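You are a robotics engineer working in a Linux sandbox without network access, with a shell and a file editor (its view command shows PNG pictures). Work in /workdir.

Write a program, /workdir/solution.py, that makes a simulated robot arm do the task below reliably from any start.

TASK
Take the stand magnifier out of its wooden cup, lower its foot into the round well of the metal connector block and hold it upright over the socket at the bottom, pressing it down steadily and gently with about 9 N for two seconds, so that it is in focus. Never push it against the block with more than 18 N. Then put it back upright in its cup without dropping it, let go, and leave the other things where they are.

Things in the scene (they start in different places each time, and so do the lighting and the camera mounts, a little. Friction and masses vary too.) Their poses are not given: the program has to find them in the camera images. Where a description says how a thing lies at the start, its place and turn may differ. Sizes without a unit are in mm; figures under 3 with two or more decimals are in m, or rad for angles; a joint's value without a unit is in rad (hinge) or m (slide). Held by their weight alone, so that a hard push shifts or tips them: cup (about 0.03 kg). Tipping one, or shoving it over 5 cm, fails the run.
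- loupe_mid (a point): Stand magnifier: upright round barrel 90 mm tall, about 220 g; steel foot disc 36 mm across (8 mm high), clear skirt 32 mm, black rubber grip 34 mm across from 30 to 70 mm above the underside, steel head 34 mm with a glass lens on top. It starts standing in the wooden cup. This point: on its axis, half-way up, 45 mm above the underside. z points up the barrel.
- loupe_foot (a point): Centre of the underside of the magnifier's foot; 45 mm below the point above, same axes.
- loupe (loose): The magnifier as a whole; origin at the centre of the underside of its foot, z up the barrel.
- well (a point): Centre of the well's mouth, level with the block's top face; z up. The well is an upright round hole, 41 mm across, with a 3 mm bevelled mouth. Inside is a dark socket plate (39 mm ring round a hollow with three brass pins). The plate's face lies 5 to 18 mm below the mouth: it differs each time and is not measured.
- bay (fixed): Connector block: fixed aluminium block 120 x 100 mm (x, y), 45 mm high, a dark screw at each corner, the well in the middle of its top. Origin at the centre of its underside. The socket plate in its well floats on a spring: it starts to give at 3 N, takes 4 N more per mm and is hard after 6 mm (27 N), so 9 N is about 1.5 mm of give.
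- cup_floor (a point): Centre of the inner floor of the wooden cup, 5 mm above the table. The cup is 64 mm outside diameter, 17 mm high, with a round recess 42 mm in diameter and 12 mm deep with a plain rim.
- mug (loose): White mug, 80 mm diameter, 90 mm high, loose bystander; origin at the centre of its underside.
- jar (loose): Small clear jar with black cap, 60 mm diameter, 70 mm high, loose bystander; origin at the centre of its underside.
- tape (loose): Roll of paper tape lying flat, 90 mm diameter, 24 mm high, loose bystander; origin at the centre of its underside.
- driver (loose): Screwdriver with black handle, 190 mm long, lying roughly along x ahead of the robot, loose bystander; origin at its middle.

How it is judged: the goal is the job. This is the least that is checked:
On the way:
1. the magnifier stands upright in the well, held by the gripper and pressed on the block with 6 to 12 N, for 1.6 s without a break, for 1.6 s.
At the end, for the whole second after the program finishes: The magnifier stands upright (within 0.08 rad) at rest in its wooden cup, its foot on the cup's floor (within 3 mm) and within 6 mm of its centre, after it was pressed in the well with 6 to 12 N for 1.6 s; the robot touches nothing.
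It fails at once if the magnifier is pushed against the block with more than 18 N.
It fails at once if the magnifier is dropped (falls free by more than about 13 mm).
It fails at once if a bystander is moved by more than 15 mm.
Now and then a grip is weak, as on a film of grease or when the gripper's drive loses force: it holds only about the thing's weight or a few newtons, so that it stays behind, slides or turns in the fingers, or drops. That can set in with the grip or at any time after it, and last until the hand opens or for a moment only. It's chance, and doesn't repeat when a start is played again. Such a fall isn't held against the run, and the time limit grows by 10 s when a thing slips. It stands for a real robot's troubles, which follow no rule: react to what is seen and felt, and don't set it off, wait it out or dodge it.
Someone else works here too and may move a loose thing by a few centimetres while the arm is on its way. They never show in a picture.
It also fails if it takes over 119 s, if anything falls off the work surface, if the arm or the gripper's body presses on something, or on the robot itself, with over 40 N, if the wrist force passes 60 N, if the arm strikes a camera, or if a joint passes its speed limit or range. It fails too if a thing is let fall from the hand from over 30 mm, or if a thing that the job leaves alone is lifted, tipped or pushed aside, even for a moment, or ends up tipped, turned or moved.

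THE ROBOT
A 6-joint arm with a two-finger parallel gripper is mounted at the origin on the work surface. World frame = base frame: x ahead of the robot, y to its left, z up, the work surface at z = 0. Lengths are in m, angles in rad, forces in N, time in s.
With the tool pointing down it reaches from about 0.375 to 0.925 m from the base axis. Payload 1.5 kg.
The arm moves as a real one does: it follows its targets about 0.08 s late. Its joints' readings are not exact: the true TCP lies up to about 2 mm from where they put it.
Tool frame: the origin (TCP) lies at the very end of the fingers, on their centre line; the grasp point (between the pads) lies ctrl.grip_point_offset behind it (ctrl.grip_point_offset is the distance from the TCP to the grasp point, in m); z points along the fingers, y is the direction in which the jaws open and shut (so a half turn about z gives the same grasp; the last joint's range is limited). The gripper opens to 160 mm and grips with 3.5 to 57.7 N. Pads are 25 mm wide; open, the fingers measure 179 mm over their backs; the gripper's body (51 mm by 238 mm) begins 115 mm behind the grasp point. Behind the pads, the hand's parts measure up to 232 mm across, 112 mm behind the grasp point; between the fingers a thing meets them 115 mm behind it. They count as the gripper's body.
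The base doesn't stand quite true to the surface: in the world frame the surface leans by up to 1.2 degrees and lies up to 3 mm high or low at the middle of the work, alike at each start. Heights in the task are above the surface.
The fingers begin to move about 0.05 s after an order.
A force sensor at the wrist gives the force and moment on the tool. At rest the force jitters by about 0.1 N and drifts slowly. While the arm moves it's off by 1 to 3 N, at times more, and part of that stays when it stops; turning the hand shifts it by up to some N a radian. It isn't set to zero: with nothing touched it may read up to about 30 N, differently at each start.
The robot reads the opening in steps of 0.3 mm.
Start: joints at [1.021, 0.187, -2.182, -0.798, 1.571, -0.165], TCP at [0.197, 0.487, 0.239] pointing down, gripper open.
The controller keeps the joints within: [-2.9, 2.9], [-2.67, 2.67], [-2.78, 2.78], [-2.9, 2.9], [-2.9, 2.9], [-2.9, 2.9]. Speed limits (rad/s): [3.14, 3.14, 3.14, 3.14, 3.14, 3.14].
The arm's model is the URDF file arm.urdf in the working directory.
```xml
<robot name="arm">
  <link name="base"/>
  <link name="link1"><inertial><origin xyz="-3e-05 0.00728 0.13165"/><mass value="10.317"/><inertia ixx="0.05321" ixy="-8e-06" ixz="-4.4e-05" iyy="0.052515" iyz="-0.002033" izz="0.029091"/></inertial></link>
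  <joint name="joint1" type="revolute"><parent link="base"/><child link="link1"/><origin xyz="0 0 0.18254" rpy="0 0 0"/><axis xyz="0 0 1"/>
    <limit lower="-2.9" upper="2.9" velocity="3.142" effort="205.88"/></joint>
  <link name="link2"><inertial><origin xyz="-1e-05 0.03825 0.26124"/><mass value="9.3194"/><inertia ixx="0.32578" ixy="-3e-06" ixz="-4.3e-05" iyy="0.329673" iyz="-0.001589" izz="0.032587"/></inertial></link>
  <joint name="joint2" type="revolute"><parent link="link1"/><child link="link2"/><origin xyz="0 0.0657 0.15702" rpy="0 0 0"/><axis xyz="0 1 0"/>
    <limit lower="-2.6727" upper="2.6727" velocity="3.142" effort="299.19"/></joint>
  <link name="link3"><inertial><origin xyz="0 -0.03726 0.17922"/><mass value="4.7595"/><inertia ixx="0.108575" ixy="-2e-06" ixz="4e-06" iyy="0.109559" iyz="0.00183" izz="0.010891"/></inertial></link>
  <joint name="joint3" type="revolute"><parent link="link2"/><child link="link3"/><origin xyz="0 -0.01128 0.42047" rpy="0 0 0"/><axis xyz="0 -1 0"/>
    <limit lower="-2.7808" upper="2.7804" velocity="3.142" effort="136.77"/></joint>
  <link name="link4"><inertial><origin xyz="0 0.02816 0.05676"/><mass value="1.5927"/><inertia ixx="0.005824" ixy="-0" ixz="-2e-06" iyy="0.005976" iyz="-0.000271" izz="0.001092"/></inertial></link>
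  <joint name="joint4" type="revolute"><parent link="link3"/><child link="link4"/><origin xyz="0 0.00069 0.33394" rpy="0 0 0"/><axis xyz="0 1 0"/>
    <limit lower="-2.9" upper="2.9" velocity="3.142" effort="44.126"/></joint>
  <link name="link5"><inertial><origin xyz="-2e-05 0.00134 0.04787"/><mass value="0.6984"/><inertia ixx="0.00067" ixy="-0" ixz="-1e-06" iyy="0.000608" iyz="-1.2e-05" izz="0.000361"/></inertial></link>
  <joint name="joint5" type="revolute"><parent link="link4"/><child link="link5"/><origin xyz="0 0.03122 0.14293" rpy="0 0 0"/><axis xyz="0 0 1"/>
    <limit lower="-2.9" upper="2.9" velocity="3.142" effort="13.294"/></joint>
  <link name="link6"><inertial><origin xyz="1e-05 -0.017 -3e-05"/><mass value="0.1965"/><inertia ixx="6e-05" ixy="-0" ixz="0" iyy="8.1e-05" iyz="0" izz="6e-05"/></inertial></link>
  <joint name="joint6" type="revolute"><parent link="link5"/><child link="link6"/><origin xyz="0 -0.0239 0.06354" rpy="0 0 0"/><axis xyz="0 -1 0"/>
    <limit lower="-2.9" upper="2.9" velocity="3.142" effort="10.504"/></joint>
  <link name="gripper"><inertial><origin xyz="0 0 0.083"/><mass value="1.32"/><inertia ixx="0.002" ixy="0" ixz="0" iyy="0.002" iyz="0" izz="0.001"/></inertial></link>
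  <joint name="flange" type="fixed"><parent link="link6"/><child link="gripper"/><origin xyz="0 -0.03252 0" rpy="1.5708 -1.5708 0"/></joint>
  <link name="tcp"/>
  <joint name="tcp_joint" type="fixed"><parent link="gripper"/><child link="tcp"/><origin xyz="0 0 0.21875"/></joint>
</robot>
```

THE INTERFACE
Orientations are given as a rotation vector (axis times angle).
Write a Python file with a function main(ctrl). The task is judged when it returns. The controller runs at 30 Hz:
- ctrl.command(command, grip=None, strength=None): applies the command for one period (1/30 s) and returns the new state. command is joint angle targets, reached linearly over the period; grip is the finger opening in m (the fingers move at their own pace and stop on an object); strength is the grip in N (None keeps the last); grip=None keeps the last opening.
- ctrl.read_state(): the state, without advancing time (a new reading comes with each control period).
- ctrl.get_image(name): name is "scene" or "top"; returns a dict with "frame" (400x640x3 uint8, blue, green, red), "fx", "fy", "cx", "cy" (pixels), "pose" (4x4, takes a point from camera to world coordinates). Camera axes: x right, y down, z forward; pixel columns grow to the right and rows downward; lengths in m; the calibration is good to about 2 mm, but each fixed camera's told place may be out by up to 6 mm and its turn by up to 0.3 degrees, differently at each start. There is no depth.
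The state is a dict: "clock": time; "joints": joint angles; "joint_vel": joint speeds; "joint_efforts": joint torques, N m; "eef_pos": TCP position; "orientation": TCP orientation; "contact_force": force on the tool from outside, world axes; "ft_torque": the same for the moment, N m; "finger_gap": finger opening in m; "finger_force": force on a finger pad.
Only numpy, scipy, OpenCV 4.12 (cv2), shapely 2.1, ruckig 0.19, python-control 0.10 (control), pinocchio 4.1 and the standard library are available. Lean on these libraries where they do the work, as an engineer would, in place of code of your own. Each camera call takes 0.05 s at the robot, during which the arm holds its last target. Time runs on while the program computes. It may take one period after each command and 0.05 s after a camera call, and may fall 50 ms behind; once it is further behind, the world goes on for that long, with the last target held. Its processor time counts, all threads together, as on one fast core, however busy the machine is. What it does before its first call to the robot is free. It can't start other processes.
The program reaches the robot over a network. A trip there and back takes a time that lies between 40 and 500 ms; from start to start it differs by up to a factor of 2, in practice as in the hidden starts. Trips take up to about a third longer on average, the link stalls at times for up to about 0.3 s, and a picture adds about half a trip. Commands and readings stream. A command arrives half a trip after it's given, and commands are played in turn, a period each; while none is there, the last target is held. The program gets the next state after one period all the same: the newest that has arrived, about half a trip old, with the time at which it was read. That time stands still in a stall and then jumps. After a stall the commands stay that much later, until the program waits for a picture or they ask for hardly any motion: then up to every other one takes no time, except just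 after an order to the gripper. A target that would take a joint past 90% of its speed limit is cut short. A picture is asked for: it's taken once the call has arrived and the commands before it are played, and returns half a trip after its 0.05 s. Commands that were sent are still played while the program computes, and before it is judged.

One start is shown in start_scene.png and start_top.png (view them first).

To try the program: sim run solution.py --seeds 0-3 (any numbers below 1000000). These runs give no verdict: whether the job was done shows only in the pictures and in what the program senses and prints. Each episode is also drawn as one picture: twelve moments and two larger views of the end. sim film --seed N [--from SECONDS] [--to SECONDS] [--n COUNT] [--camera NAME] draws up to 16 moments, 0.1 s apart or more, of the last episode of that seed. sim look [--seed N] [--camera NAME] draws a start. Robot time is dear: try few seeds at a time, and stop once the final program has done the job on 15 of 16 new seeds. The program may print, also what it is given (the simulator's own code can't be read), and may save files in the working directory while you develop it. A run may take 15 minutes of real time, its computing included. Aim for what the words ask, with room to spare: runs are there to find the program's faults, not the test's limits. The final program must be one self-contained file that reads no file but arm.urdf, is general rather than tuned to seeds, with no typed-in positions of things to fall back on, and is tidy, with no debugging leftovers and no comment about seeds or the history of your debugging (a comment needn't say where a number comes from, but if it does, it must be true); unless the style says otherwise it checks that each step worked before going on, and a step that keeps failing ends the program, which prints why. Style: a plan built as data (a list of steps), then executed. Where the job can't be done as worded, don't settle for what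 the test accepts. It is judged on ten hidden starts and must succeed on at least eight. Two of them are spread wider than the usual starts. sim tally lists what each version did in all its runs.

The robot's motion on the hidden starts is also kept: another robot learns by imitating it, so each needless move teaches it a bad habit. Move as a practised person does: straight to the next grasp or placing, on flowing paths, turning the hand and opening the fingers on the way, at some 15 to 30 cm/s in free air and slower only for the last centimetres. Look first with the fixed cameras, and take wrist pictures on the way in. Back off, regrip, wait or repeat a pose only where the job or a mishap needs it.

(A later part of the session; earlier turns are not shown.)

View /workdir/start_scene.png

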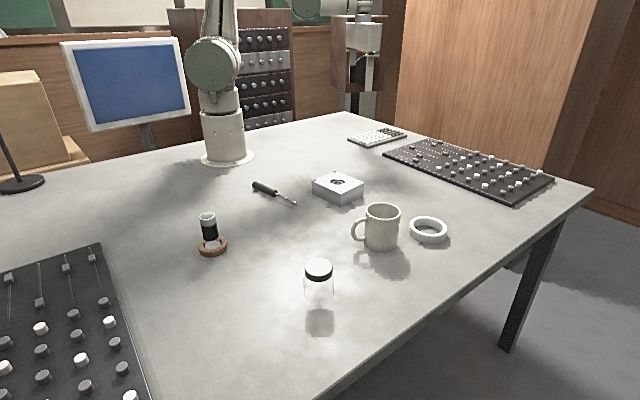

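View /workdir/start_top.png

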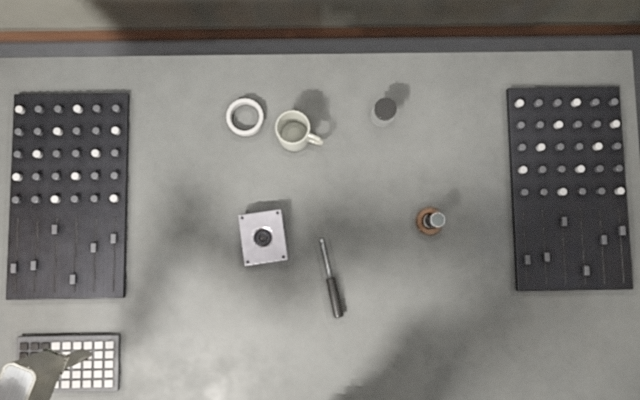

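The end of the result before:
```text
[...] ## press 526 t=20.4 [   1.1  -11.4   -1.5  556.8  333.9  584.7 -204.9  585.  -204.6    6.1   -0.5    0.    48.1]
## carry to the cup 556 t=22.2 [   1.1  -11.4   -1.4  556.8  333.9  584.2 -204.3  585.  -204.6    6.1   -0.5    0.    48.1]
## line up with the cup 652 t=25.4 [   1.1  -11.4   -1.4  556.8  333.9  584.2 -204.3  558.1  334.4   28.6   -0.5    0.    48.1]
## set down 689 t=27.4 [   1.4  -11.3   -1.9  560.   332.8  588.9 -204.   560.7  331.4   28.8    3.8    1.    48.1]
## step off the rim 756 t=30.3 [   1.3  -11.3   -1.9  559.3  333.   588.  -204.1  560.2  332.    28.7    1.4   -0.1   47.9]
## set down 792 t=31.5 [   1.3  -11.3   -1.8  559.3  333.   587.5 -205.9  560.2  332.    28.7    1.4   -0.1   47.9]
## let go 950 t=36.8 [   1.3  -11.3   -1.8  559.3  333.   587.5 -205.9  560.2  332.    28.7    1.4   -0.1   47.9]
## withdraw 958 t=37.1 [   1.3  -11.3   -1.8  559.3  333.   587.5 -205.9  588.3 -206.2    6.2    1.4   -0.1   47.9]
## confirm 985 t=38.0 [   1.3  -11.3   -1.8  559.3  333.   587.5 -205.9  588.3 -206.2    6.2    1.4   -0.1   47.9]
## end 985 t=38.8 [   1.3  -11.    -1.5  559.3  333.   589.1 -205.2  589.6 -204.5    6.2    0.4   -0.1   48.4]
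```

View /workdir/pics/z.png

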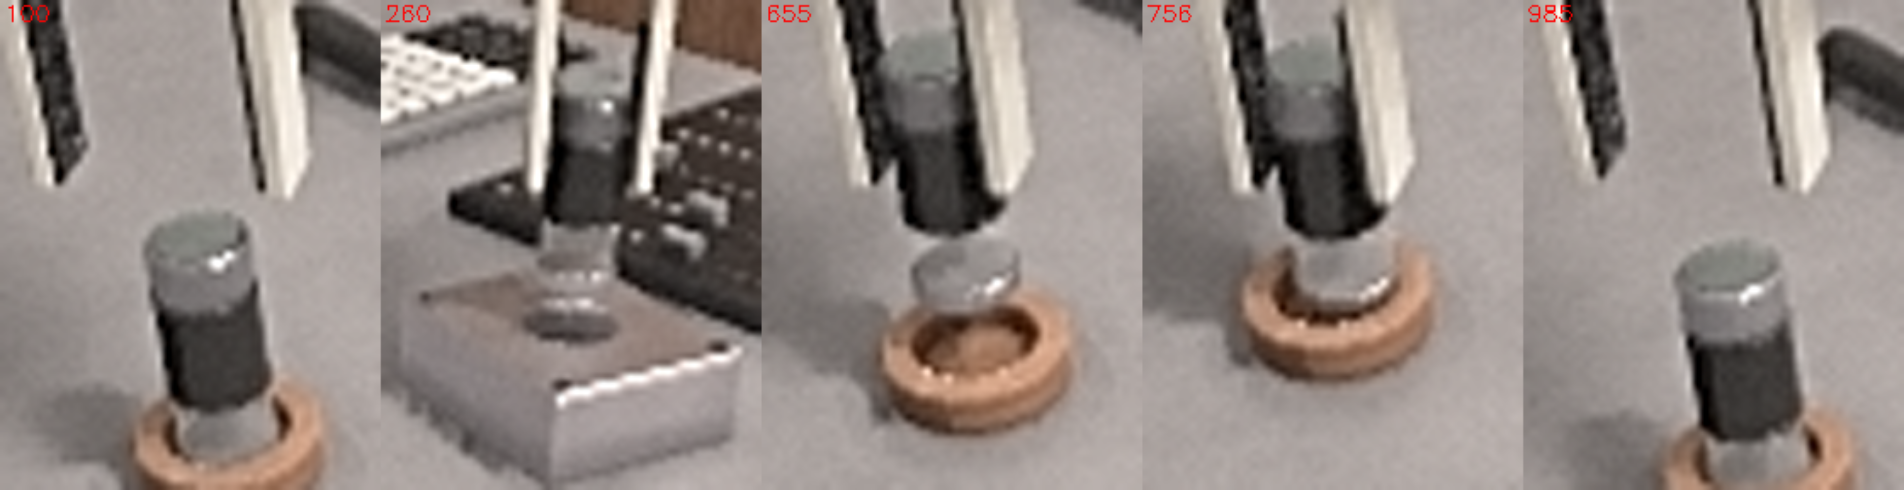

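```bash
cd /workdir && md5sum solution.py && wc -l solution.py && sed -n 1,560p solution.py
```

```bash
cd /workdir && sed -n 560,1100p solution.py
```

```text
a2179fc219140c5ae7b70a8dcd4c8121  solution.py
1080 solution.py
"""Press a stand magnifier into the well of a connector block, then put it back in its cup.

Both fixed cameras feed one Kalman filter, which estimates the things' places together with the
cameras' own errors and the lean of the surface. Sighting the magnifier in the hand ties that
estimate to the arm; the last millimetres are done by feel. The plan is a list of steps (see
make_plan); each step checks its result, and after a mishap the plan is made anew from there.
"""
from collections import Counter, deque, namedtuple
from itertools import product

import cv2
import numpy as np
import pinocchio as pin
from scipy.ndimage import map_coordinates
from scipy.optimize import least_squares
from scipy.spatial.transform import Rotation

MM = 1e-3
PERIOD = 1 / 30
UP = np.array([0.0, 0.0, 1.0])

# Sizes of the things.
LOUPE_HEIGHT, LOUPE_RADIUS = 90 * MM, 17 * MM
FOOT_HEIGHT, RUBBER_FROM, RUBBER_MIDDLE, RUBBER_TO = 8 * MM, 30 * MM, 50 * MM, 70 * MM
CUP_RADIUS, CUP_HEIGHT, CUP_FLOOR = 32 * MM, 17 * MM, 5 * MM
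CUP_OUTLINE = 2 * MM        # height at which its orange outline is taken to end
BLOCK_HEIGHT, BEVEL, PLATE_DEEPEST = 45 * MM, 3 * MM, 18 * MM
SPRING_GIVE = 1.5 * MM      # of the socket plate under PRESS_FORCE
SCREWS = np.array([[52, 42], [52, -42], [-52, -42], [-52, 42]]) * MM
FLANGE_TO_TCP = 218.75 * MM
REACH_MIN, REACH_MAX = 0.375, 0.925
# How the base stands to the surface, the same at every start, as measured by touch: the surface's
# height at SURFACE_DATUM and its slopes along x and y. The filter starts from this and refines it.
SURFACE_DATUM, SURFACE_LEAN = np.array([0.55, 0.0]), (1.0 * MM, -0.0115, -0.001)

# How the job is done.
GRASP_HEIGHT = 48 * MM      # fingertips above the underside of the foot
HOVER_HEIGHT = 115 * MM     # likewise, with the open hand waiting above the magnifier
CARRY_HEIGHT = 105 * MM     # foot above the surface: clears the tallest bystander
LOOK_HEIGHT = 22 * MM       # foot above a mouth while it is sighted in the hand
OPENING, NARROW_OPENING, STRENGTH = 62 * MM, 54 * MM, 30.0
FAST, NEAR, SLOW, TURN_SPEED = 0.28, 0.12, 0.012, 1.2
TOUCH_FORCE, SIDE_FORCE, PRESS_FORCE, PRESS_TIME = 1.8, 2.5, 9.0, 2.0
PRESS_STIFFNESS = 2.8 / MM  # socket spring and arm in series
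# A guarded move never commands further than this beyond the last reading, which bounds the
# force of a contact whatever the link's delay: the first where it may be hard, else the second.
LEAD_HARD, LEAD_SPRING = 1.25 * MM, 2.6 * MM
MAX_TRIES = 6


class Mishap(Exception):
    """A step did not work. `situation` says how things stand now; None means there is no remedy."""

    def __init__(self, message, situation=None):
        super().__init__(message)
        self.situation = situation


def unit(v):
    return v / np.linalg.norm(v, axis=-1, keepdims=True)


def heading(angle):
    """Horizontal unit vector(s) at the given angle(s) from the x axis."""
    return np.stack([np.cos(angle), np.sin(angle), np.zeros_like(angle)], -1)


# ------------------------------------------------------------------ estimation

class Belief:
    """Extended Kalman filter over named quantities. A model is a function of their values."""

    PRIORS = {
        "top": [3 * MM] * 3 + [0.0025] * 3,     # errors of a camera's told place and turn
        "scene": [3 * MM] * 3 + [0.0025] * 3,
        "surface": [0.8 * MM, 0.003, 0.003],    # height and slopes
        "well": [0.0] * 2,
        "cup": [0.0] * 2,
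        "foot": [0.0] * 3,                      # the standing magnifier's foot
        "held": [0.0] * 3,                      # the held magnifier's foot in the tool frame
    }

    def __init__(self):
        ends = np.cumsum([len(s) for s in self.PRIORS.values()])
        self.slots = {n: slice(e - len(s), e) for (n, s), e in zip(self.PRIORS.items(), ends)}
        self.cov = np.diag(np.concatenate(list(self.PRIORS.values())) ** 2)
        self.mean = np.zeros(len(self.cov))
        self.mean[self.slots["surface"]] = SURFACE_LEAN

    def _named(self, x):
        return {name: x[slot] for name, slot in self.slots.items()}

    @property
    def now(self):
        return self._named(self.mean.copy())

    def _linearise(self, model, step=1e-6):
        value = np.atleast_1d(model(self.now))
        moved = [np.atleast_1d(model(self._named(x))) for x in self.mean + step * np.eye(len(self.mean))]
        return value, (np.array(moved) - value).T / step

    def assign(self, name, model, sigma):
        """Set a quantity to a model of the present ones, give or take sigma."""
        value, jac = self._linearise(model)
        slot, change = self.slots[name], np.eye(len(self.mean))
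        change[slot] = jac
        self.mean[slot] = value
        self.cov = change @ self.cov @ change.T
        self.cov[slot, slot] += np.diag(np.broadcast_to(sigma, value.shape) ** 2)

    def loosen(self, name, sigma):
        self.assign(name, lambda b: b[name], sigma)

    def observe(self, model, measured, sigma, gate=np.inf):
        """Fuse a measurement, unless it is over `gate` standard deviations off. True if fused."""
        value, jac = self._linearise(model)
        spread = jac @ self.cov @ jac.T + np.diag(np.broadcast_to(sigma, value.shape) ** 2)
        error = measured - value
        if error @ np.linalg.solve(spread, error) > gate ** 2:
            return False
        gain = np.linalg.solve(spread, jac @ self.cov).T
        self.mean += gain @ error
        self.cov -= gain @ spread @ gain.T
        return True


def normal(b):
    return unit(np.append(-b["surface"][1:], 1.0))


def on_surface(b, xy, height=0.0):
    """The point `height` above the surface's point at xy."""
    z = b["surface"][0] + b["surface"][1:] @ (xy[:2] - SURFACE_DATUM)
    return np.append(xy[:2], z) + height * normal(b)


def well_mouth(b):
    return on_surface(b, b["well"], BLOCK_HEIGHT)


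def cup_mouth(b):
    return on_surface(b, b["cup"], CUP_HEIGHT)


def cup_floor(b):
    return on_surface(b, b["cup"], CUP_FLOOR)


# ------------------------------------------------------------------ vision

def sample(channel, uv):
    return map_coordinates(channel, [uv[..., 1], uv[..., 0]], order=1, mode="nearest")


def shift_grid(reach, step=1.0):
    ticks = np.arange(-reach, reach + step / 2, step)
    return np.stack(np.meshgrid(ticks, ticks), -1).reshape(-1, 2)


class View:
    """One picture with its camera model."""

    def __init__(self, name, image):
        self.name = name
        self.focal = np.array([image["fx"], image["fy"]])
        self.centre = np.array([image["cx"], image["cy"]])
        self.pose = np.array(image["pose"])
        colour = cv2.cvtColor(image["frame"].astype(np.float32), cv2.COLOR_BGR2YCrCb)
        self.grey = colour[..., 0].copy()
        self.shade = np.log(self.grey + 20)
        self.orange = 1.5 * colour[..., 1] - 0.5 * colour[..., 2]

    def _placed(self, b):
        error = b[self.name]
        return pin.exp3(error[3:]) @ self.pose[:3, :3], self.pose[:3, 3] + error[:3]

    def project(self, b, points):
        turn, eye = self._placed(b)
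        p = (points - eye) @ turn
        return p[..., :2] / p[..., 2:] * self.focal + self.centre

    def locate(self, b, uv, height):
        """The surface's xy under the point that is seen at uv, `height` above the surface."""
        turn, eye = self._placed(b)
        ray, up = turn @ np.append((uv - self.centre) / self.focal, 1.0), normal(b)
        along = (on_surface(b, eye, height) - eye) @ up / (ray @ up)
        return (eye + along * ray - height * up)[:2]

    def bearing(self, point):
        """Angle of the horizontal direction from a point to the camera."""
        to_eye = self.pose[:3, 3] - point
        return np.arctan2(to_eye[1], to_eye[0])

    def edge(self, b, points, tangents):
        """Pixels of an outline that runs anticlockwise as seen, and its outward normals."""
        uv = self.project(b, points)
        along = unit(self.project(b, points + MM * tangents) - uv)
        return uv, np.stack([-along[:, 1], along[:, 0]], -1)

    def band(self, b, foot, axis, start, end, sides_end=None):
        """Edges of the barrel between two heights along its axis: lower arc, side, upper arc, side."""
        side = unit(np.cross(axis, self.pose[:3, 3] - foot))
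        front = np.cross(side, axis)
        arc = np.linspace(-0.9, 0.9, 10)[:, None]
        ring = np.cos(arc) * front + np.sin(arc) * side
        heights = np.linspace(start + 3 * MM, (sides_end or end) - 3 * MM, 10)[:, None]
        edges = []
        for sign, level in ((1, start), (-1, end)):
            edges.append(self.edge(b, foot + LOUPE_RADIUS * ring + level * axis, sign * np.cross(axis, ring)))
            edges.append(self.edge(b, foot + sign * LOUPE_RADIUS * side + heights * axis, sign * axis))
        return edges

    def darkened_since(self, earlier):
        """Pixels where something dark has turned up."""
        return peaks(cv2.GaussianBlur(earlier.shade - self.shade, (0, 0), 3), 0.3)

    def dark_spots(self, size):
        disc = cv2.getStructuringElement(cv2.MORPH_ELLIPSE, (size, size))
        return cv2.morphologyEx(self.grey, cv2.MORPH_BLACKHAT, disc)


def edge_contrast(channel, edge, shifts):
    """For each shift and each point of an outline: how much higher the channel is outside it."""
    uv, out = edge
    at = uv + shifts[:, None]
    return sample(channel, at + out) - sample(channel, at - out)


def refine_shift(channel, edge, shift, blur, ceiling=np.inf):
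    """Sub-pixel shift of an outline onto the steepest rises; hidden parts count for little."""
    uv, out = edge
    offsets = blur * np.linspace(-1, 1, 33)
    design = np.column_stack([out, np.ones(len(out))])
    half_step = 0.375 * blur * out[:, None]
    for _ in range(3):
        at = (uv + shift)[:, None] + offsets[:, None] * out[:, None]
        outer, inner = (np.minimum(sample(channel, at + side), ceiling) for side in (half_step, -half_step))
        rise = outer - inner
        peak = rise.max(1)
        mass = np.clip(rise - 0.5 * peak[:, None], 0, None) + 1e-9
        found = mass @ offsets / mass.sum(1)
        weight = np.clip(peak / max(np.percentile(peak, 30), 0.4 * peak.mean(), 1e-6), 0, 1) ** 2
        weight *= np.abs(offsets[rise.argmax(1)]) < 0.95 * blur
        fit = least_squares(lambda x: np.append(weight * (design @ x - found), 0.5 * x[2]),
                            np.zeros(3), loss="cauchy", f_scale=0.3)
        shift = shift + fit.x[:2]
    return shift


def spot_centre(spots, uv):
    for _ in range(6):
        near = np.round(uv) + shift_grid(3)
        weight = sample(spots, near) ** 2 * np.exp(-((near - uv) ** 2).sum(1) / 4.5) + 1e-9
        uv = weight @ near / weight.sum()
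    return uv


def in_reach(xy, margin=0.05):
    return xy[0] > 0 and REACH_MIN - margin < np.hypot(*xy) < REACH_MAX + margin


def peaks(response, least):
    """Pixels of a response's local maxima, the strongest first."""
    rows, cols = np.nonzero((response == cv2.dilate(response, np.ones((15, 15)))) & (response > least))
    order = np.argsort(-response[rows, cols])
    return np.column_stack([cols, rows])[order].astype(float)


def screw_offsets(yaw):
    """From the well to the block's four screws, for one or several yaws."""
    yaw = np.asarray(yaw)[..., None]
    return SCREWS[:, :1] * heading(yaw) + SCREWS[:, 1:] * heading(yaw + np.pi / 2)


def screw_points(b, xy, yaw):
    flat = screw_offsets(yaw)
    return on_surface(b, xy, BLOCK_HEIGHT) + flat + (flat[..., :2] @ b["surface"][1:])[..., None] * UP


def find_block(top, b):
    """Place and yaw of the block: a dark disc with four dark screws round it."""
    discs = cv2.GaussianBlur(top.grey, (0, 0), 10) - cv2.GaussianBlur(top.grey, (0, 0), 4)
    spots = top.dark_spots(7)
    wide_spots = cv2.dilate(spots, np.ones((3, 3)))
    yaws, ring = np.arange(0, np.pi, 0.03), heading(np.arange(16) * np.pi / 8)
    candidates = []
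    for xy in filter(in_reach, (top.locate(b, uv, BLOCK_HEIGHT) for uv in peaks(discs, 6))):
        mouth = on_surface(b, xy, BLOCK_HEIGHT)
        face, hole = (sample(top.grey, top.project(b, mouth + radius * ring)) for radius in (30 * MM, 14 * MM))
        contrast = np.percentile(face - hole, 25)
        screws = np.sort(sample(wide_spots, top.project(b, screw_points(b, xy, yaws))))[:, :2].mean(1)
        if contrast > 10 and screws.max() > 6:
            candidates.append((contrast * screws.max(), xy, yaws[screws.argmax()]))
    for _, xy, yaw in sorted(candidates, key=lambda candidate: -candidate[0])[:2]:
        seen = np.array([top.locate(b, spot_centre(spots, uv), BLOCK_HEIGHT)
                         for uv in top.project(b, screw_points(b, xy, yaw))])
        fit = least_squares(lambda x: (x[:2] + screw_offsets(x[2])[:, :2] - seen).ravel() / MM,
                            np.append(xy, yaw), x_scale=[MM, MM, 0.01], loss="cauchy", f_scale=0.7)
        if np.sum(np.linalg.norm(fit.fun.reshape(4, 2), axis=1) < 2.5) >= 3:
            return fit.x[:2], fit.x[2]
    raise Mishap("the block is not to be seen", "unseen")


def match_screws(view, b, yaw, reach):
    """Shift in the picture of the block's screws from their believed places, and how many agree."""
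    spots = view.dark_spots(7 if view.name == "top" else 5)
    expected = view.project(b, screw_points(b, b["well"], yaw))
    shifts = shift_grid(reach, 0.5)
    rough = shifts[np.log(sample(spots, expected + shifts[:, None]) + 5).sum(1).argmax()]
    found = np.array([spot_centre(spots, uv) for uv in expected + rough])
    shifts = found - expected
    good = (sample(spots, found) > 8) & (np.linalg.norm(shifts - np.median(shifts, 0), axis=1) < 0.9)
    return (shifts[good].mean(0) if good.any() else None), good.sum()


def match_cup(view, b, xy, reach):
    """Shift in the picture of the cup's outline from a place, and the share of it that is seen."""
    base = on_surface(b, xy)
    angles = (np.arange(48) + 0.5) * np.pi / 24
    near_side = np.cos(angles) > CUP_RADIUS / np.linalg.norm((view.pose[:3, 3] - base)[:2])
    angles = angles + view.bearing(base)
    heights = np.where(near_side, CUP_OUTLINE, CUP_HEIGHT)
    points = base + CUP_RADIUS * heading(angles) + heights[:, None] * normal(b)
    uv, out = edge = view.edge(b, points, heading(angles + np.pi / 2))
    shifts = shift_grid(reach)
    contrast = edge_contrast(-view.orange, edge, shifts)
    rough = shifts[(np.sign(contrast) * np.sqrt(np.abs(contrast))).mean(1).argmax()]
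    shift = refine_shift(-view.orange, edge, rough, blur=2.0)
    return shift, np.mean(edge_contrast(-view.orange, (uv, 2.5 * out), shift[None]) > 9)


def find_cup(top, b):
    """Place of the cup: of the orange patches within reach, the one that best has its outline."""
    patches = cv2.GaussianBlur(top.orange, (0, 0), 7) - cv2.GaussianBlur(top.orange, (0, 0), 20)
    places = [xy for xy in (top.locate(b, uv, CUP_HEIGHT) for uv in peaks(patches, 2.5)) if in_reach(xy)]
    matches = [(xy, *match_cup(top, b, xy, 10)) for xy in places[:5]]
    xy, shift, seen = max(matches, key=lambda match: match[2], default=(None, None, 0))
    return top.locate(b, top.project(b, on_surface(b, xy)) + shift, 0) if seen > 0.5 else None


def cup_occupied(top, b):
    """True if the cup's wooden floor is covered."""
    rim = sample(top.orange, top.project(b, cup_mouth(b) + 26 * MM * heading(np.arange(16) * np.pi / 8)))
    floor = sample(top.orange, top.project(b, cup_floor(b)) + shift_grid(2))
    return np.median(rim) - np.median(floor) > 0.6 * (np.median(rim) - np.median(top.orange))


def rubber_score(view, edges, shifts, hidden=0):
    """For each shift, how well the picture is evenly dark inside the four edges and lighter outside.

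    The first edge, the lower one, may be hidden by up to `hidden` pixels behind a nearer thing.
    """
    def inside(edge):
        return sample(view.shade, edge[0] - edge[1] + shifts[:, None])

    def contrast(edge):
        return (edge_contrast(view.shade, edge, shifts) - np.maximum(inside(edge) - dark, 0)).mean(1)

    dark = np.median(np.hstack([inside(edge) for edge in edges]), 1, keepdims=True) + 0.15
    (uv, out), others = edges[0], edges[1:]
    lower = np.max([contrast((uv - k * out.mean(0), out)) * (0.7 if k else 1) for k in range(hidden + 1)], 0)
    return np.prod(np.clip([lower] + [contrast(edge) for edge in others], 0.02, None), 0) ** 0.25


def match_loupe(view, b, foot, shifts, least, sides_end=None, hidden=0):
    """Shift in the picture of the upright magnifier's rubber from a place; None if it is not there."""
    edges = view.band(b, foot, normal(b), RUBBER_FROM, RUBBER_TO, sides_end)
    score = rubber_score(view, edges, shifts, hidden)
    if score.max() < least:
        return None
    nearness = 1 + 0.5 * np.exp(-(shifts ** 2).sum(1) / 12)
    shifts = shifts[(score * nearness).argmax()] + shift_grid(0.5, 0.5)
    rough = shifts[rubber_score(view, edges, shifts, hidden).argmax()]
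    uv, out = (np.vstack(part) for part in zip(*edges))
    # Clipping the lower edge at the head's brightness keeps a bright thing in front from attracting it.
    ceiling = np.full((len(uv), 1), np.inf)
    ceiling[:len(edges[0][0])] = np.median(sample(view.grey, edges[2][0] + rough + 2 * edges[2][1]))
    return refine_shift(view.grey, (uv, out), rough, 1.3, ceiling)


def find_lying(views, earlier, b):
    """Middle of the rubber, yaw (foot to head) and floor height of the magnifier if it lies, else None.

    The black rubber gives its place and its line; the steel parts tell the head from the foot.
    """
    top = views[0]
    changes = [view.shade - before.shade for view, before in zip(views, earlier)]

    def band(view, middle, yaw, start, end):
        return view.band(b, middle - RUBBER_MIDDLE * heading(yaw), heading(yaw), start, end)

    def rubber_fit(view, middle, yaw, shifts):
        score = rubber_score(view, band(view, middle, yaw, RUBBER_FROM, RUBBER_TO), shifts)
        return score.max(), shifts[score.argmax()]

    def whole_fit(middle, yaw):
        total = 1.0
        for view, change, least in zip(views, changes, (0.3, 0.2)):
            score, shift = rubber_fit(view, middle, yaw, shift_grid(3))
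            if score < least:
                return 0.0
            steel = band(view, middle, yaw, 0, FOOT_HEIGHT) + band(view, middle, yaw, RUBBER_TO, LOUPE_HEIGHT)[1:]
            total *= score * np.mean([np.sqrt(np.abs(edge_contrast(change, edge, shift[None]))) for edge in steel]) ** 2
        return total

    fits = []
    for uv, height in product(top.darkened_since(earlier[0])[:4], LOUPE_RADIUS + np.array([0, BLOCK_HEIGHT])):
        xy = top.locate(b, uv, height)
        if in_reach(xy) and (height < BLOCK_HEIGHT or np.linalg.norm(xy - b["well"]) < 80 * MM):
            middle = on_surface(b, xy, height)
            fits += [(whole_fit(middle, yaw), middle, yaw, height) for yaw in np.radians(np.arange(0, 360, 7.5))]
    score, middle, yaw, height = max(fits, key=lambda fit: fit[0], default=(0.0,) * 4)
    if not score:
        return None
    fine = [(*rubber_fit(top, middle, a, shift_grid(3, 0.5)), a) for a in yaw + np.radians(np.arange(-14, 15, 2))]
    _, shift, yaw = max(fine, key=lambda fit: fit[0])
    return on_surface(b, top.locate(b, top.project(b, middle) + shift, height), height), yaw, height - LOUPE_RADIUS


# ------------------------------------------------------------------ the arm

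FLIP = np.diag([1.0, -1.0, -1.0])


def tool_turn(pose):
    """A pose is the TCP's x, y, z, then yaw, pitch and roll; no angles means pointing down."""
    return pin.rpy.rpyToMatrix(pose[5], pose[4], pose[3]) @ FLIP


class Arm:
    """Smooth Cartesian moves, guarded moves and pictures, over a link that lags."""

    SMOOTHING = np.hanning(17)[1:-1] / np.hanning(17).sum()

    def __init__(self, ctrl):
        self.model = pin.buildModelFromUrdf("arm.urdf")
        self.data = self.model.createData()
        self.tcp = self.model.getFrameId("tcp")
        self.ctrl = ctrl
        self.readings = deque([ctrl.read_state()], maxlen=8)
        self.trips = []
        self.joints = self.pose = self.grip = None

    @property
    def state(self):
        return self.readings[-1]

    @property
    def lag(self):
        """Time from giving a command to reading its effect."""
        return min(self.trips) + 0.12

    def latest(self, count):
        return list(self.readings)[-count:]

    def wrench(self, count=8):
        """Force and moment at the wrist, averaged over the latest readings."""
        return np.mean([np.append(r["contact_force"], r["ft_torque"]) for r in self.latest(count)], 0)

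    def look(self, name):
        before = self.state["clock"]
        view = View(name, self.ctrl.get_image(name))
        self.readings.append(self.ctrl.read_state())
        self.trips.append((self.state["clock"] - before - 0.05) / (1.5 if before else 1.0))
        return view

    def start_from_rest(self):
        self.joints = np.array(self.state["joints"])
        angles = (Rotation.from_rotvec(self.state["orientation"]) * Rotation.from_matrix(FLIP)).as_euler("ZYX")
        self.pose = np.append(self.state["eef_pos"], angles)

    def solve(self, pose, joints):
        """Joint angles for a pose, by Newton's method from nearby ones."""
        turn = tool_turn(pose)
        for _ in range(10):
            pin.framesForwardKinematics(self.model, self.data, joints)
            frame = self.data.oMf[self.tcp]
            error = np.append(pose[:3] - frame.translation, pin.log3(turn @ frame.rotation.T))
            if np.abs(error).max() < 1e-6:
                if np.all(np.abs(joints) < self.model.upperPositionLimit - 0.01):
                    return joints
                break
            jac = pin.computeFrameJacobian(self.model, self.data, joints, self.tcp, pin.LOCAL_WORLD_ALIGNED)
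            joints = joints + np.linalg.solve(jac, error)
        raise Mishap(f"the arm cannot reach {np.round(pose, 3)}")

    def send(self, pose):
        self.joints, self.pose = self.solve(pose, self.joints), np.array(pose)
        self.readings.append(self.ctrl.command(self.joints, self.grip, STRENGTH))

    def path(self, legs):
        """One pose per period along straight legs (pose, speed), kept off the base."""
        poses, start = [], self.pose
        for goal, speed in legs:
            seconds = max(np.linalg.norm((goal - start)[:3]) / speed, np.abs(goal - start)[3:].max() / TURN_SPEED)
            leg = np.linspace(start, goal, int(np.ceil(seconds / PERIOD)) + 1)[1:]
            least = min(REACH_MIN + 0.02, np.hypot(*start[:2]), np.hypot(*goal[:2]))
            leg[:, :2] *= np.maximum(1, least / np.linalg.norm(leg[:, :2], axis=1))[:, None]
            poses.extend(leg)
            start = goal
        return poses

    def can_follow(self, poses):
        """True if the arm gets through the poses without the wrist folding, flipping or coming low."""
        joints = self.joints
        for pose in self.path([(pose, FAST) for pose in poses])[::3]:
            try:
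                joints, before = self.solve(pose, joints), joints
            except Mishap:
                return False
            wrist = self.data.oMi[4].translation
            if (np.abs(joints - before).max() > 0.25 or abs(joints[3]) > 2.2 or np.sin(joints[4]) < 0.4
                    or wrist[2] < 0.13 or np.hypot(*wrist[:2]) < 0.17):
                return False
        return True

    def glide(self, *legs, stop=None):
        """Flow along the legs with rounded corners. Brakes and returns False once stop() holds."""
        window = deque([self.pose] * len(self.SMOOTHING), maxlen=len(self.SMOOTHING))
        finished = True
        for pose in self.path(legs):
            if stop and stop():
                finished = False
                break
            window.append(pose)
            self.send(self.SMOOTHING @ window)
        for _ in range(len(window) - 1):
            window.append(window[-1])
            self.send(self.SMOOTHING @ window)
        return finished

    def moved(self, shift):
        return self.pose + np.append(shift, np.zeros(3))

    def nudge(self, shift):
        """A move of a few millimetres."""
        start, goal = self.pose, self.moved(shift)
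        for share in np.linspace(0, np.pi, 7)[1:]:
            self.send(start + (goal - start) * (1 - np.cos(share)) / 2)

    def hold(self, seconds, until=None):
        """Stay put for that long by the robot's clock. Returns True as soon as until() holds."""
        end = self.state["clock"] + seconds
        while self.state["clock"] < end:
            self.send(self.pose)
            if until and until():
                return True
        return False

    def settle(self):
        """Wait until the recent readings show the last command's effect."""
        self.hold(self.lag + 0.2)

    def catch_up(self):
        self.hold(2.0, until=lambda: np.linalg.norm(self.state["eef_pos"] - self.pose[:3]) < MM)

    def feel_down(self, level, lead, touching):
        """Creep down to a level, at most `lead` ahead of the readings. True once touching()."""
        end = self.state["clock"] + 2.0 + 2 * self.lag * (self.pose[2] - level) / lead
        while self.pose[2] > level + 1e-6 and self.state["clock"] < end:
```

```text
        while self.pose[2] > level + 1e-6 and self.state["clock"] < end:
            if touching():
                return True
            z = max(self.pose[2] - PERIOD * lead / self.lag, self.state["eef_pos"][2] - lead, level)
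            self.send(self.moved(UP * min(z - self.pose[2], 0)))
        return touching()

    def move_fingers(self, opening, speed):
        for grip in np.linspace(self.grip, opening, int(abs(opening - self.grip) / speed / PERIOD) + 2)[1:]:
            self.grip = grip
            self.send(self.pose)


# ------------------------------------------------------------------ the job

class Job:
    """What is known of the scene, and the actions from which the plan is made."""

    def __init__(self, ctrl):
        self.arm = Arm(ctrl)
        self.belief = Belief()
        self.situation = "unseen"
        self.pressed = False
        self.seat = cup_mouth   # the mouth in which the magnifier last stood, if any
        self.floor = 0.0        # else the height of what it stood or lay on
        self.cup_in_sight = True    # false if something hides the magnifier in its cup from the side
        self.first_views = self.home = None
        self.yaw = None         # the hand's yaw: jaws square to the scene camera's line of sight
        self.zero = None        # force and moment read with the magnifier hanging free
        self.touch_level = None
        self.lying_yaw = self.upright_angles = None

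    # ---- seeing

    def fuse(self, view, point, shift, sigma, gate=np.inf):
        """Fuse the sighting of a modelled point, `shift` pixels from where it is believed."""
        def pixel(b):
            return view.project(b, point(b))
        return self.belief.observe(pixel, pixel(self.belief.now) + shift, sigma, gate)

    def held_foot(self, b):
        return self.arm.state["eef_pos"] + tool_turn(self.arm.pose) @ b["held"]

    def sight_block(self, view, yaw, reach, least):
        """Update the well's place. False unless at least so many of the screws are seen."""
        shift, count = match_screws(view, self.belief.now, yaw, reach)
        sigma = 0.25 if view.name == "top" else 0.45
        return count >= least and self.fuse(view, well_mouth, shift, sigma / np.sqrt(count - 1), gate=4.0)

    def sight_cup(self, view):
        """Update the cup's place, allowing that it has been moved. False if it is hidden."""
        b = self.belief.now
        shift, seen = match_cup(view, b, b["cup"], 28)
        if seen < 0.45:
            return False
        sigma = 0.25 if view.name == "top" else [0.3, 0.45]
        if not self.fuse(view, cup_mouth, shift, sigma, gate=3.5):
            self.belief.loosen("cup", 30 * MM)
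            self.fuse(view, cup_mouth, shift, sigma)
            print(f"the cup has moved by {np.linalg.norm(self.belief.now['cup'] - b['cup']) / MM:.0f} mm")
        return True

    def sight_standing(self, scene, reach, gate=3.5):
        """Update the standing magnifier's place. False unless it is seen where it is believed."""
        def middle(b):
            return b["foot"] + RUBBER_MIDDLE * normal(b)
        b = self.belief.now
        shift = match_loupe(scene, b, b["foot"], shift_grid(reach), 0.27, hidden=7)
        return shift is not None and self.fuse(scene, middle, shift, 0.25, gate)

    def suppose_standing(self, seat):
        """Take it that the magnifier stands in the cup or in the well."""
        self.seat = seat
        if seat is cup_mouth:
            self.belief.assign("foot", cup_floor, [1.5 * MM, 1.5 * MM, 0.1 * MM])
        else:
            self.belief.assign("foot", lambda b: well_mouth(b) - 11.5 * MM * UP, [1.5 * MM, 1.5 * MM, 4 * MM])

    def sight_held(self, scene):
        """Update the magnifier's place in the hand, allowing that it has slid."""
        def middle(b):
            return self.held_foot(b) + 45 * MM * normal(b)
        self.check_hand()
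        b = self.belief.now
        foot = self.held_foot(b)
        slides = scene.project(b, foot + np.arange(-42, 21, 4)[:, None] * MM * UP) - scene.project(b, foot)
        shifts = np.unique(np.round(slides[:, None] + shift_grid(5)).reshape(-1, 2), axis=0)
        bare_to = np.clip(b["held"][2] - 4 * MM, 40 * MM, RUBBER_TO)   # the fingers cover its sides above
        shift = match_loupe(scene, b, foot, shifts, 0.2, bare_to)
        if shift is None:
            print("the magnifier is felt in the hand but not seen: going on by feel")
        elif not self.fuse(scene, middle, shift, 0.25, gate=3.5):
            self.belief.loosen("held", [MM, 0.5 * MM, 30 * MM])
            self.fuse(scene, middle, shift, 0.25)
            print(f"the magnifier has slid by {(self.belief.now['held'] - b['held'])[2] / MM:.0f} mm")

    # ---- feeling

    def empty_handed(self):
        return self.arm.state["finger_gap"] < 28 * MM

    def check_hand(self):
        if self.empty_handed():
            raise Mishap("the magnifier slipped out of the hand", "lost")

    def grip_weak(self):
        return all(r["finger_force"] < 0.7 * STRENGTH for r in self.arm.latest(2))

    def tare(self):
        self.arm.catch_up()
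        self.zero = self.arm.wrench()

    def force(self):
        return (self.arm.wrench() - self.zero)[:3]

    def touching(self):
        """True if the foot bears on something. While it does not, the zero follows the sensor's drift."""
        self.check_hand()
        change = self.arm.wrench(2) - self.zero
        if np.linalg.norm(change[:3]) < 0.6 * TOUCH_FORCE:
            self.zero += 0.03 * change
        return change[2] > TOUCH_FORCE or np.linalg.norm(change[:2]) > SIDE_FORCE

    def pushed_aside(self):
        """True if the force on the foot is mostly sideways, as from a bevel or a wall."""
        force = self.force()
        return np.linalg.norm(force[:2]) > max(0.8 * SIDE_FORCE, 0.55 * force[2])

    def depth_below(self, point):
        b = self.belief.now
        return point(b)[2] - self.held_foot(b)[2]

    # ---- moving

    def hand_at(self, point):
        return np.append(point, [self.yaw, 0, 0])

    def foot_at(self, point, angles=None):
        """The hand's pose that puts the held magnifier's foot at a point."""
        pose = self.hand_at(point) if angles is None else np.append(point, angles)
        pose[:3] -= tool_turn(pose) @ self.belief.now["held"]
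        return pose

    def carry(self, *legs):
        self.arm.glide(*legs, stop=self.empty_handed)
        self.check_hand()

    def close_hand(self):
        arm = self.arm
        arm.move_fingers(min(arm.grip, 52 * MM), 0.2)
        arm.move_fingers(32 * MM, 0.05)
        arm.grip = 0.0
        arm.hold(arm.lag + 1.0, until=lambda: not self.grip_weak() or self.empty_handed())
        if not 31 * MM < arm.state["finger_gap"] < 37 * MM:
            raise Mishap(f"the fingers shut to {arm.state['finger_gap'] / MM:.0f} mm, not on the barrel", "lost")

    def feel_for_contact(self, level, lead):
        """Creep down to a level. True if the foot meets something and still bears on it at rest."""
        while self.arm.feel_down(level, lead, self.touching):
            self.touch_level = self.arm.state["eef_pos"][2]
            self.arm.settle()
            if self.touching():
                return True
        return False

    def ease_off(self):
        """Take back the little that was commanded beyond a contact."""
        self.arm.nudge(max(self.arm.state["eef_pos"][2] - 0.2 * MM - self.arm.pose[2], 0) * UP)

    def lower_onto(self, point, doubt):
        """Lower the foot onto a place whose height is known to within `doubt`; that part by feel."""
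        goal = self.foot_at(point, self.arm.pose[3:])
        goal[:2] = self.arm.pose[:2]
        above = [goal + np.append(height * UP, np.zeros(3)) for height in (doubt + 4 * MM, doubt)]
        self.carry(*[(pose, speed) for pose, speed in zip(above, (NEAR, SLOW)) if pose[2] < self.arm.pose[2]])
        self.tare()
        if self.arm.feel_down(goal[2] - doubt, LEAD_HARD, self.touching):
            self.ease_off()

    # ---- steps of the job

    def survey(self):
        """Find the block, the cup and the magnifier in both cameras."""
        top, scene = self.first_views = self.arm.look("top"), self.arm.look("scene")
        self.arm.start_from_rest()
        self.home = self.arm.pose.copy()
        belief = self.belief = Belief()
        (well, block_yaw), cup = find_block(top, belief.now), find_cup(top, belief.now)
        if cup is None:
            raise Mishap("the cup is not to be seen", "unseen")
        belief.assign("well", lambda b: well, 30 * MM)
        belief.assign("cup", lambda b: cup, 30 * MM)
        self.sight_cup(top)
        self.sight_block(top, block_yaw, 2, 3)
        block_sighted = self.sight_block(scene, block_yaw, 9, 3)
        belief.assign("foot", cup_floor, [0.7 * MM, 0.7 * MM, 0.1 * MM])
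        self.cup_in_sight = self.sight_standing(scene, 4 if block_sighted else 9)
        if not block_sighted:
            self.sight_block(scene, block_yaw, 4, 2)
        if not (self.cup_in_sight or cup_occupied(top, belief.now)):
            raise Mishap("the magnifier is not to be seen in its cup", "unseen")
        b = belief.now
        sight_line = scene.bearing(0.7 * well_mouth(b) + 0.3 * cup_mouth(b))
        # Of the two equal grasps, take the one that needs the last joint turned least.
        untwisted = self.home[3] - np.arctan2(self.home[1], self.home[0])
        self.yaw = sight_line + np.pi * np.round((untwisted - sight_line) / np.pi)

    def reach(self):
        """Bring the open hand over the magnifier and check whether it has been moved meanwhile."""
        arm, belief = self.arm, self.belief
        before = belief.now["foot"]
        arm.grip = OPENING
        arm.glide((self.hand_at(before + HOVER_HEIGHT * UP), FAST))
        if self.seat is cup_mouth and not self.cup_in_sight:
            return
        scene = arm.look("scene")
        if not self.sight_standing(scene, 28, gate=4.0):
            belief.loosen("foot", [30 * MM, 30 * MM, 0.3 * MM])
            if not self.sight_standing(scene, 28):
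                raise Mishap("the magnifier is not where it was", "lost")
            print(f"the magnifier has been moved by {np.linalg.norm(belief.now['foot'] - before) / MM:.0f} mm")
            if self.seat is cup_mouth:
                belief.assign("cup", lambda b: b["foot"][:2], 1.5 * MM)
                self.sight_cup(scene)
            arm.glide((self.hand_at(belief.now["foot"] + (HOVER_HEIGHT - 10 * MM) * UP), NEAR))

    def grasp(self):
        arm, belief = self.arm, self.belief
        arm.glide((self.hand_at(belief.now["foot"] + GRASP_HEIGHT * normal(belief.now)), NEAR))
        self.close_hand()
        # The jaws centre the barrel between them; along the pads it stays where it stood.
        turn = tool_turn(arm.pose)
        belief.assign("held", lambda b: turn.T @ (b["foot"] - arm.pose[:3]) * [1, 0, 1], [0.5 * MM, 0.6 * MM, 0.3 * MM])
        belief.assign("foot", self.held_foot, 0.1 * MM)
        if self.seat is cup_mouth:
            belief.loosen("cup", 1.5 * MM)

    def carry_over(self, mouth):
        """Lift the magnifier and carry it over a mouth, unless the grip gives way as it lifts."""
        arm, b = self.arm, self.belief.now
        here, there, start = self.held_foot(b), mouth(b), arm.pose.copy()
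        self.belief.assign("foot", self.held_foot, 0.1 * MM)

        def gives_way():
            return self.empty_handed() or (self.grip_weak() and np.linalg.norm((arm.pose - start)[:3]) < 20 * MM)

        finished = arm.glide((arm.moved(22 * MM * UP), NEAR),
                             (self.foot_at(on_surface(b, here, CARRY_HEIGHT)), FAST),
                             (self.foot_at(on_surface(b, there, CARRY_HEIGHT)), FAST),
                             (self.foot_at(there + LOOK_HEIGHT * UP), 1.5 * NEAR), stop=gives_way)
        self.check_hand()
        if not finished:
            raise Mishap("the grip has gone weak", "weak grip")
        self.belief.loosen("held", 0.6 * MM)    # the arm's error differs from place to place

    def line_up(self, mouth):
        """Sight the magnifier, bring its foot to just above the mouth and zero the force there."""
        self.arm.hold(0.1)
        scene = self.arm.look("scene")
        self.sight_held(scene)
        if mouth is cup_mouth:
            self.sight_cup(scene)
        point = mouth(self.belief.now)
        legs = [(self.foot_at(point + 7 * MM * UP), NEAR), (self.foot_at(point + 3 * MM * UP), SLOW)]
        if np.linalg.norm((legs[0][0] - self.arm.pose)[:2]) > 8 * MM:
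            legs.insert(0, (self.foot_at(point + LOOK_HEIGHT * UP), NEAR))
        if self.depth_below(mouth) < -3 * MM:
            self.carry(*legs)
        self.tare()

    def insert(self):
        """Lower the foot into the well until it touches."""
        level = self.foot_at(well_mouth(self.belief.now))[2]
        self.seat = well_mouth
        if not (self.feel_for_contact(level - BEVEL - MM, LEAD_HARD)
                or self.feel_for_contact(level - PLATE_DEEPEST - 8 * MM, LEAD_SPRING)):
            raise Mishap("no socket was felt: the magnifier must have slid", "lost")

    def check_in_well(self, load, give):
        """Tell the sprung socket from the rim: by the side force, by its depth and by its give."""
        sprung = give > 0.12 * MM * (load - 3.0)

        def too_high():
            return self.depth_below(well_mouth) < BEVEL + (0.5 if sprung else 3.5) * MM
        if too_high() and not self.pushed_aside():
            self.sight_held(self.arm.look("scene"))     # it may just have slid down in the fingers
        if too_high() or self.pushed_aside():
            raise Mishap("the foot bears on the well's rim", "on the rim")

    def press(self):
        """Bring the force to its mark and keep it there; meanwhile see where the cup stands."""
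        arm, until, cup_sighted = self.arm, None, False
        for _ in range(14):
            self.check_hand()
            force, give = self.force(), self.touch_level - arm.state["eef_pos"][2]
            error = PRESS_FORCE - force[2]
            self.check_in_well(force[2], give)
            if not self.touching():
                raise Mishap("the foot has lost its footing", "afloat")
            if error > 1 and (give > 4 * MM or self.grip_weak()):
                self.belief.assign("held", lambda b: b["held"] - max(give - MM, 0) * UP, 0.5 * MM)
                raise Mishap("the magnifier slides in the fingers", "sliding")
            if abs(error) > 1.5:
                until = None
            elif until is None:
                until = arm.readings[0]["clock"] + PRESS_TIME
            elif arm.state["clock"] >= until:
                print(f"pressed with {force[2]:.1f} N, {self.depth_below(well_mouth) / MM:.1f} mm down the well")
                self.belief.loosen("held", max(give - SPRING_GIVE, 0) * UP)
                self.pressed = True
                return
            if abs(error) > 0.8:
                most = 1.2 * MM if give > 0.5 * MM else 0.5 * MM    # less on what may be hard
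                arm.nudge(-UP * np.clip(error / PRESS_STIFFNESS, -2 * MM, most))
                arm.settle()
            elif cup_sighted:
                arm.hold(max(until - arm.state["clock"], 0.1))
            if until is not None and not cup_sighted:
                cup_sighted = True
                self.sight_cup(arm.look("top"))
        raise Mishap("the force does not settle", "sliding")

    def set_down(self):
        """Lower the foot onto the cup's floor."""
        arm, level = self.arm, self.foot_at(cup_floor(self.belief.now))[2]
        self.seat = cup_mouth
        if self.feel_for_contact(level + 2.5 * MM, LEAD_SPRING):
            self.sight_held(arm.look("scene"))
            if self.depth_below(cup_floor) < -6 * MM or self.pushed_aside():
                raise Mishap("the foot bears on the cup's rim", "on the rim")
        elif not arm.feel_down(level - 7 * MM, LEAD_HARD, self.touching):
            print("no floor was felt: the magnifier must have slid onto it")
        self.ease_off()

    def let_go(self):
        if self.seat:
            self.belief.assign("foot", self.held_foot, 0.5 * MM)
        else:
            self.belief.assign("foot", lambda b: on_surface(b, self.held_foot(b), self.floor),
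                               [6 * MM, 6 * MM, 0.1 * MM])
        self.arm.grip = 34 * MM
        self.arm.move_fingers(NARROW_OPENING, 0.08)

    def withdraw(self):
        """Draw the open hand up, clear of the magnifier."""
        arm = self.arm
        arm.glide((arm.moved((self.belief.now["foot"][2] + HOVER_HEIGHT + 10 * MM - arm.pose[2]) * UP), 1.5 * NEAR))

    def confirm(self):
        """Check that the magnifier stands in its cup; where that is hidden, the feel has to do."""
        if self.cup_in_sight:
            scene = self.arm.look("scene")
            self.sight_cup(scene)
            self.suppose_standing(cup_mouth)
            if not self.sight_standing(scene, 12, gate=5.0):
                raise Mishap("the magnifier is not standing in its cup", "lost")
        self.situation = "done"

    # ---- steps that put a mishap right

    def step_off_rim(self):
        """Lift the foot off a rim and move it away from the side that bears."""
        arm, mouth, force = self.arm, self.seat, self.force()
        if self.pushed_aside():
            side = -unit(force * [1, 1, 0])
        else:
            lever = self.held_foot(self.belief.now) - arm.state["eef_pos"] - FLANGE_TO_TCP * UP
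            side = unit(np.cross(UP, (arm.wrench() - self.zero)[3:] - np.cross(lever, force)))
        self.belief.loosen("well" if mouth is well_mouth else "cup", 4 * MM)
        self.belief.observe(lambda b: (self.held_foot(b) - mouth(b)) @ side, 3.8 * MM, 0.5 * MM)
        arm.nudge((arm.state["eef_pos"][2] + 2 * MM - arm.pose[2]) * UP)
        arm.nudge((self.foot_at(mouth(self.belief.now)) - arm.pose)[:3] * [1, 1, 0])
        arm.settle()

    def put_back(self):
        """Lower the weakly held magnifier back to where it stood."""
        self.sight_held(self.arm.look("scene"))
        if self.depth_below(lambda b: b["foot"]) < -2 * MM:
            self.lower_onto(self.belief.now["foot"], doubt=4 * MM)

    def unload(self):
        """Raise the foot just off the socket and zero the force there."""
        self.arm.nudge(3 * MM * UP)
        self.arm.settle()
        self.tare()

    def search(self):
        """Find the lost magnifier: first in the cup and the well, else with the arm out of the way."""
        arm, belief = self.arm, self.belief
        arm.grip = OPENING
        arm.hold(0.3)
        arm.glide((arm.moved(max(BLOCK_HEIGHT + HOVER_HEIGHT - arm.pose[2], 0) * UP), NEAR))
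        if self.stands_seated(arm.look("scene")):
            return
        arm.glide((np.append(self.home[:3], [self.yaw + 0.6, 0, 0]), FAST))
        top, scene = views = arm.look("top"), arm.look("scene")
        cup = find_cup(top, belief.now)
        if cup is not None:
            belief.assign("cup", lambda b: cup, 30 * MM)
            self.sight_cup(top)
        if self.stands_seated(scene, top):
            return
        self.seat, b = None, belief.now
        lying = find_lying(views, self.first_views, b)
        if lying:
            middle, self.lying_yaw, self.floor = lying
            belief.assign("foot", lambda b: middle - RUBBER_MIDDLE * heading(self.lying_yaw), MM)
            self.situation = "lying"
            return
        for uv in scene.darkened_since(self.first_views[1])[:4]:
            on_block = np.linalg.norm(scene.locate(b, uv, BLOCK_HEIGHT + 55 * MM) - b["well"]) < 60 * MM
            self.floor = BLOCK_HEIGHT if on_block else 0.0
            xy = scene.locate(b, uv, self.floor + 55 * MM)
            belief.assign("foot", lambda b: on_surface(b, xy, self.floor), [30 * MM, 30 * MM, 0.3 * MM])
            if in_reach(xy, 0) and self.sight_standing(scene, 8):
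                self.situation = "standing"
                return
        raise Mishap("the magnifier is nowhere to be seen", "lost")

    def stands_seated(self, scene, top=None):
        """True if the magnifier is seen standing in the well or in the cup."""
        for seat in (well_mouth, cup_mouth):
            self.suppose_standing(seat)
            if seat is well_mouth or self.cup_in_sight:
                seen = self.sight_standing(scene, 12, gate=4.0)
            else:
                seen = top is not None and cup_occupied(top, self.belief.now)
            if seen:
                self.situation = "done" if self.pressed and seat is cup_mouth else "standing"
                return True
        return False

    def pick_lying(self):
        """Grip the lying magnifier aslant, so that a quarter turn of the hand stands it up."""
        arm, foot, axis = self.arm, self.belief.now["foot"], heading(self.lying_yaw)
        hold = foot + RUBBER_MIDDLE * axis + 3 * MM * UP
        options = []    # (cost, pose above, pose at the grip, angles when upright)
        for half_turns, slant, swing in product(range(-3, 3), (0.6, 0.8, 0.45), (0, 0.8, -0.8, 1.6, -1.6, 2.4, -2.4)):
            yaw, sign = self.lying_yaw + half_turns * np.pi, (-1) ** half_turns
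            if abs(yaw - self.yaw) < 3.3:
                low = np.append(hold, [yaw, sign * slant, 0])
                low[:3] += tool_turn(low)[:, 2] * 5 * MM
                high = low + np.append(0.12 * UP, np.zeros(3))
                angles = np.array([yaw + swing, sign * (slant - np.pi / 2), 0])
                options.append((abs(swing) + 8 * abs(slant - 0.65) + 0.2 * abs(yaw - self.yaw), high, low, angles))
        for _, high, low, angles in sorted(options, key=lambda option: option[0]):
            turned, stood = (np.append(hold + height * UP, angles) for height in (0.12, 0.03))
            if arm.can_follow([high, low, high, turned, stood, turned, self.hand_at(high[:3])]):
                break
        else:
            raise Mishap("the magnifier lies where the arm cannot stand it up")
        arm.grip, self.upright_angles = NARROW_OPENING, angles
        arm.glide((high, FAST), (low + np.append(10 * MM * UP, np.zeros(3)), NEAR), (low, 3 * SLOW))
        self.close_hand()
        self.belief.assign("held", lambda b: tool_turn(low).T @ (b["foot"] - low[:3]) * [1, 0, 1], MM)

    def stand_up(self):
        """Turn the magnifier upright in the air and stand it where its middle lay."""
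        arm = self.arm
        place = self.belief.now["foot"] + 45 * MM * heading(self.lying_yaw) - LOUPE_RADIUS * UP
        raised = arm.moved(0.11 * UP)
        self.carry((raised, NEAR), (np.append(raised[:3], self.upright_angles), FAST),
                   (self.foot_at(place + 50 * MM * UP, self.upright_angles), NEAR))
        self.lower_onto(place, doubt=8 * MM)


# ------------------------------------------------------------------ the plan

Step = namedtuple("Step", "name action arguments", defaults=[()])

SURVEY = [Step("survey", Job.survey)]
FETCH = [Step("reach", Job.reach), Step("grasp", Job.grasp)]
TO_WELL = [Step("carry to the well", Job.carry_over, [well_mouth]),
           Step("line up with the well", Job.line_up, [well_mouth])]
FOCUS = [Step("insert", Job.insert), Step("press", Job.press)]
TO_CUP = [Step("carry to the cup", Job.carry_over, [cup_mouth]),
          Step("line up with the cup", Job.line_up, [cup_mouth])]
RELEASE = [Step("let go", Job.let_go), Step("withdraw", Job.withdraw)]
STOW = [Step("set down", Job.set_down)] + RELEASE + [Step("confirm", Job.confirm)]

SEARCH = [Step("search", Job.search)]
STAND_UP = [Step("pick up from lying", Job.pick_lying), Step("stand up", Job.stand_up)] + RELEASE
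PUT_BACK = [Step("put back", Job.put_back)]
REGRIP = [Step("let go", Job.let_go), Step("grasp", Job.grasp)]
UNLOAD = [Step("unload", Job.unload)]
STEP_OFF = [Step("step off the rim", Job.step_off_rim)]


def make_plan(job):
    """The steps that lead on from the present situation."""
    if job.pressed:
        bring, finish = TO_CUP, STOW
    else:
        bring, finish = (UNLOAD if job.seat is well_mouth else TO_WELL), FOCUS + TO_CUP + STOW
    return {
        "unseen": SURVEY + FETCH + bring + finish,
        "lost": SEARCH,
        "standing": FETCH + bring + finish,
        "lying": STAND_UP + FETCH + bring + finish,
        "weak grip": PUT_BACK + REGRIP + bring + finish,
        "sliding": REGRIP + bring + finish,
        "on the rim": STEP_OFF + finish,
        "afloat": finish,
    }[job.situation]


def main(ctrl):
    job, failures = Job(ctrl), Counter()
    while job.situation != "done":
        for step in make_plan(job):
            try:
                step.action(job, *step.arguments)
            except Mishap as mishap:
                print(f"{step.name}: {mishap}")
                failures[step.name] += 1
                if mishap.situation is None or failures[step.name] >= MAX_TRIES:
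                    print(f"giving up: '{step.name}' does not work")
                    return
                job.situation = mishap.situation
                break
    print("done: the magnifier was pressed in the well and stands in its cup again")
```

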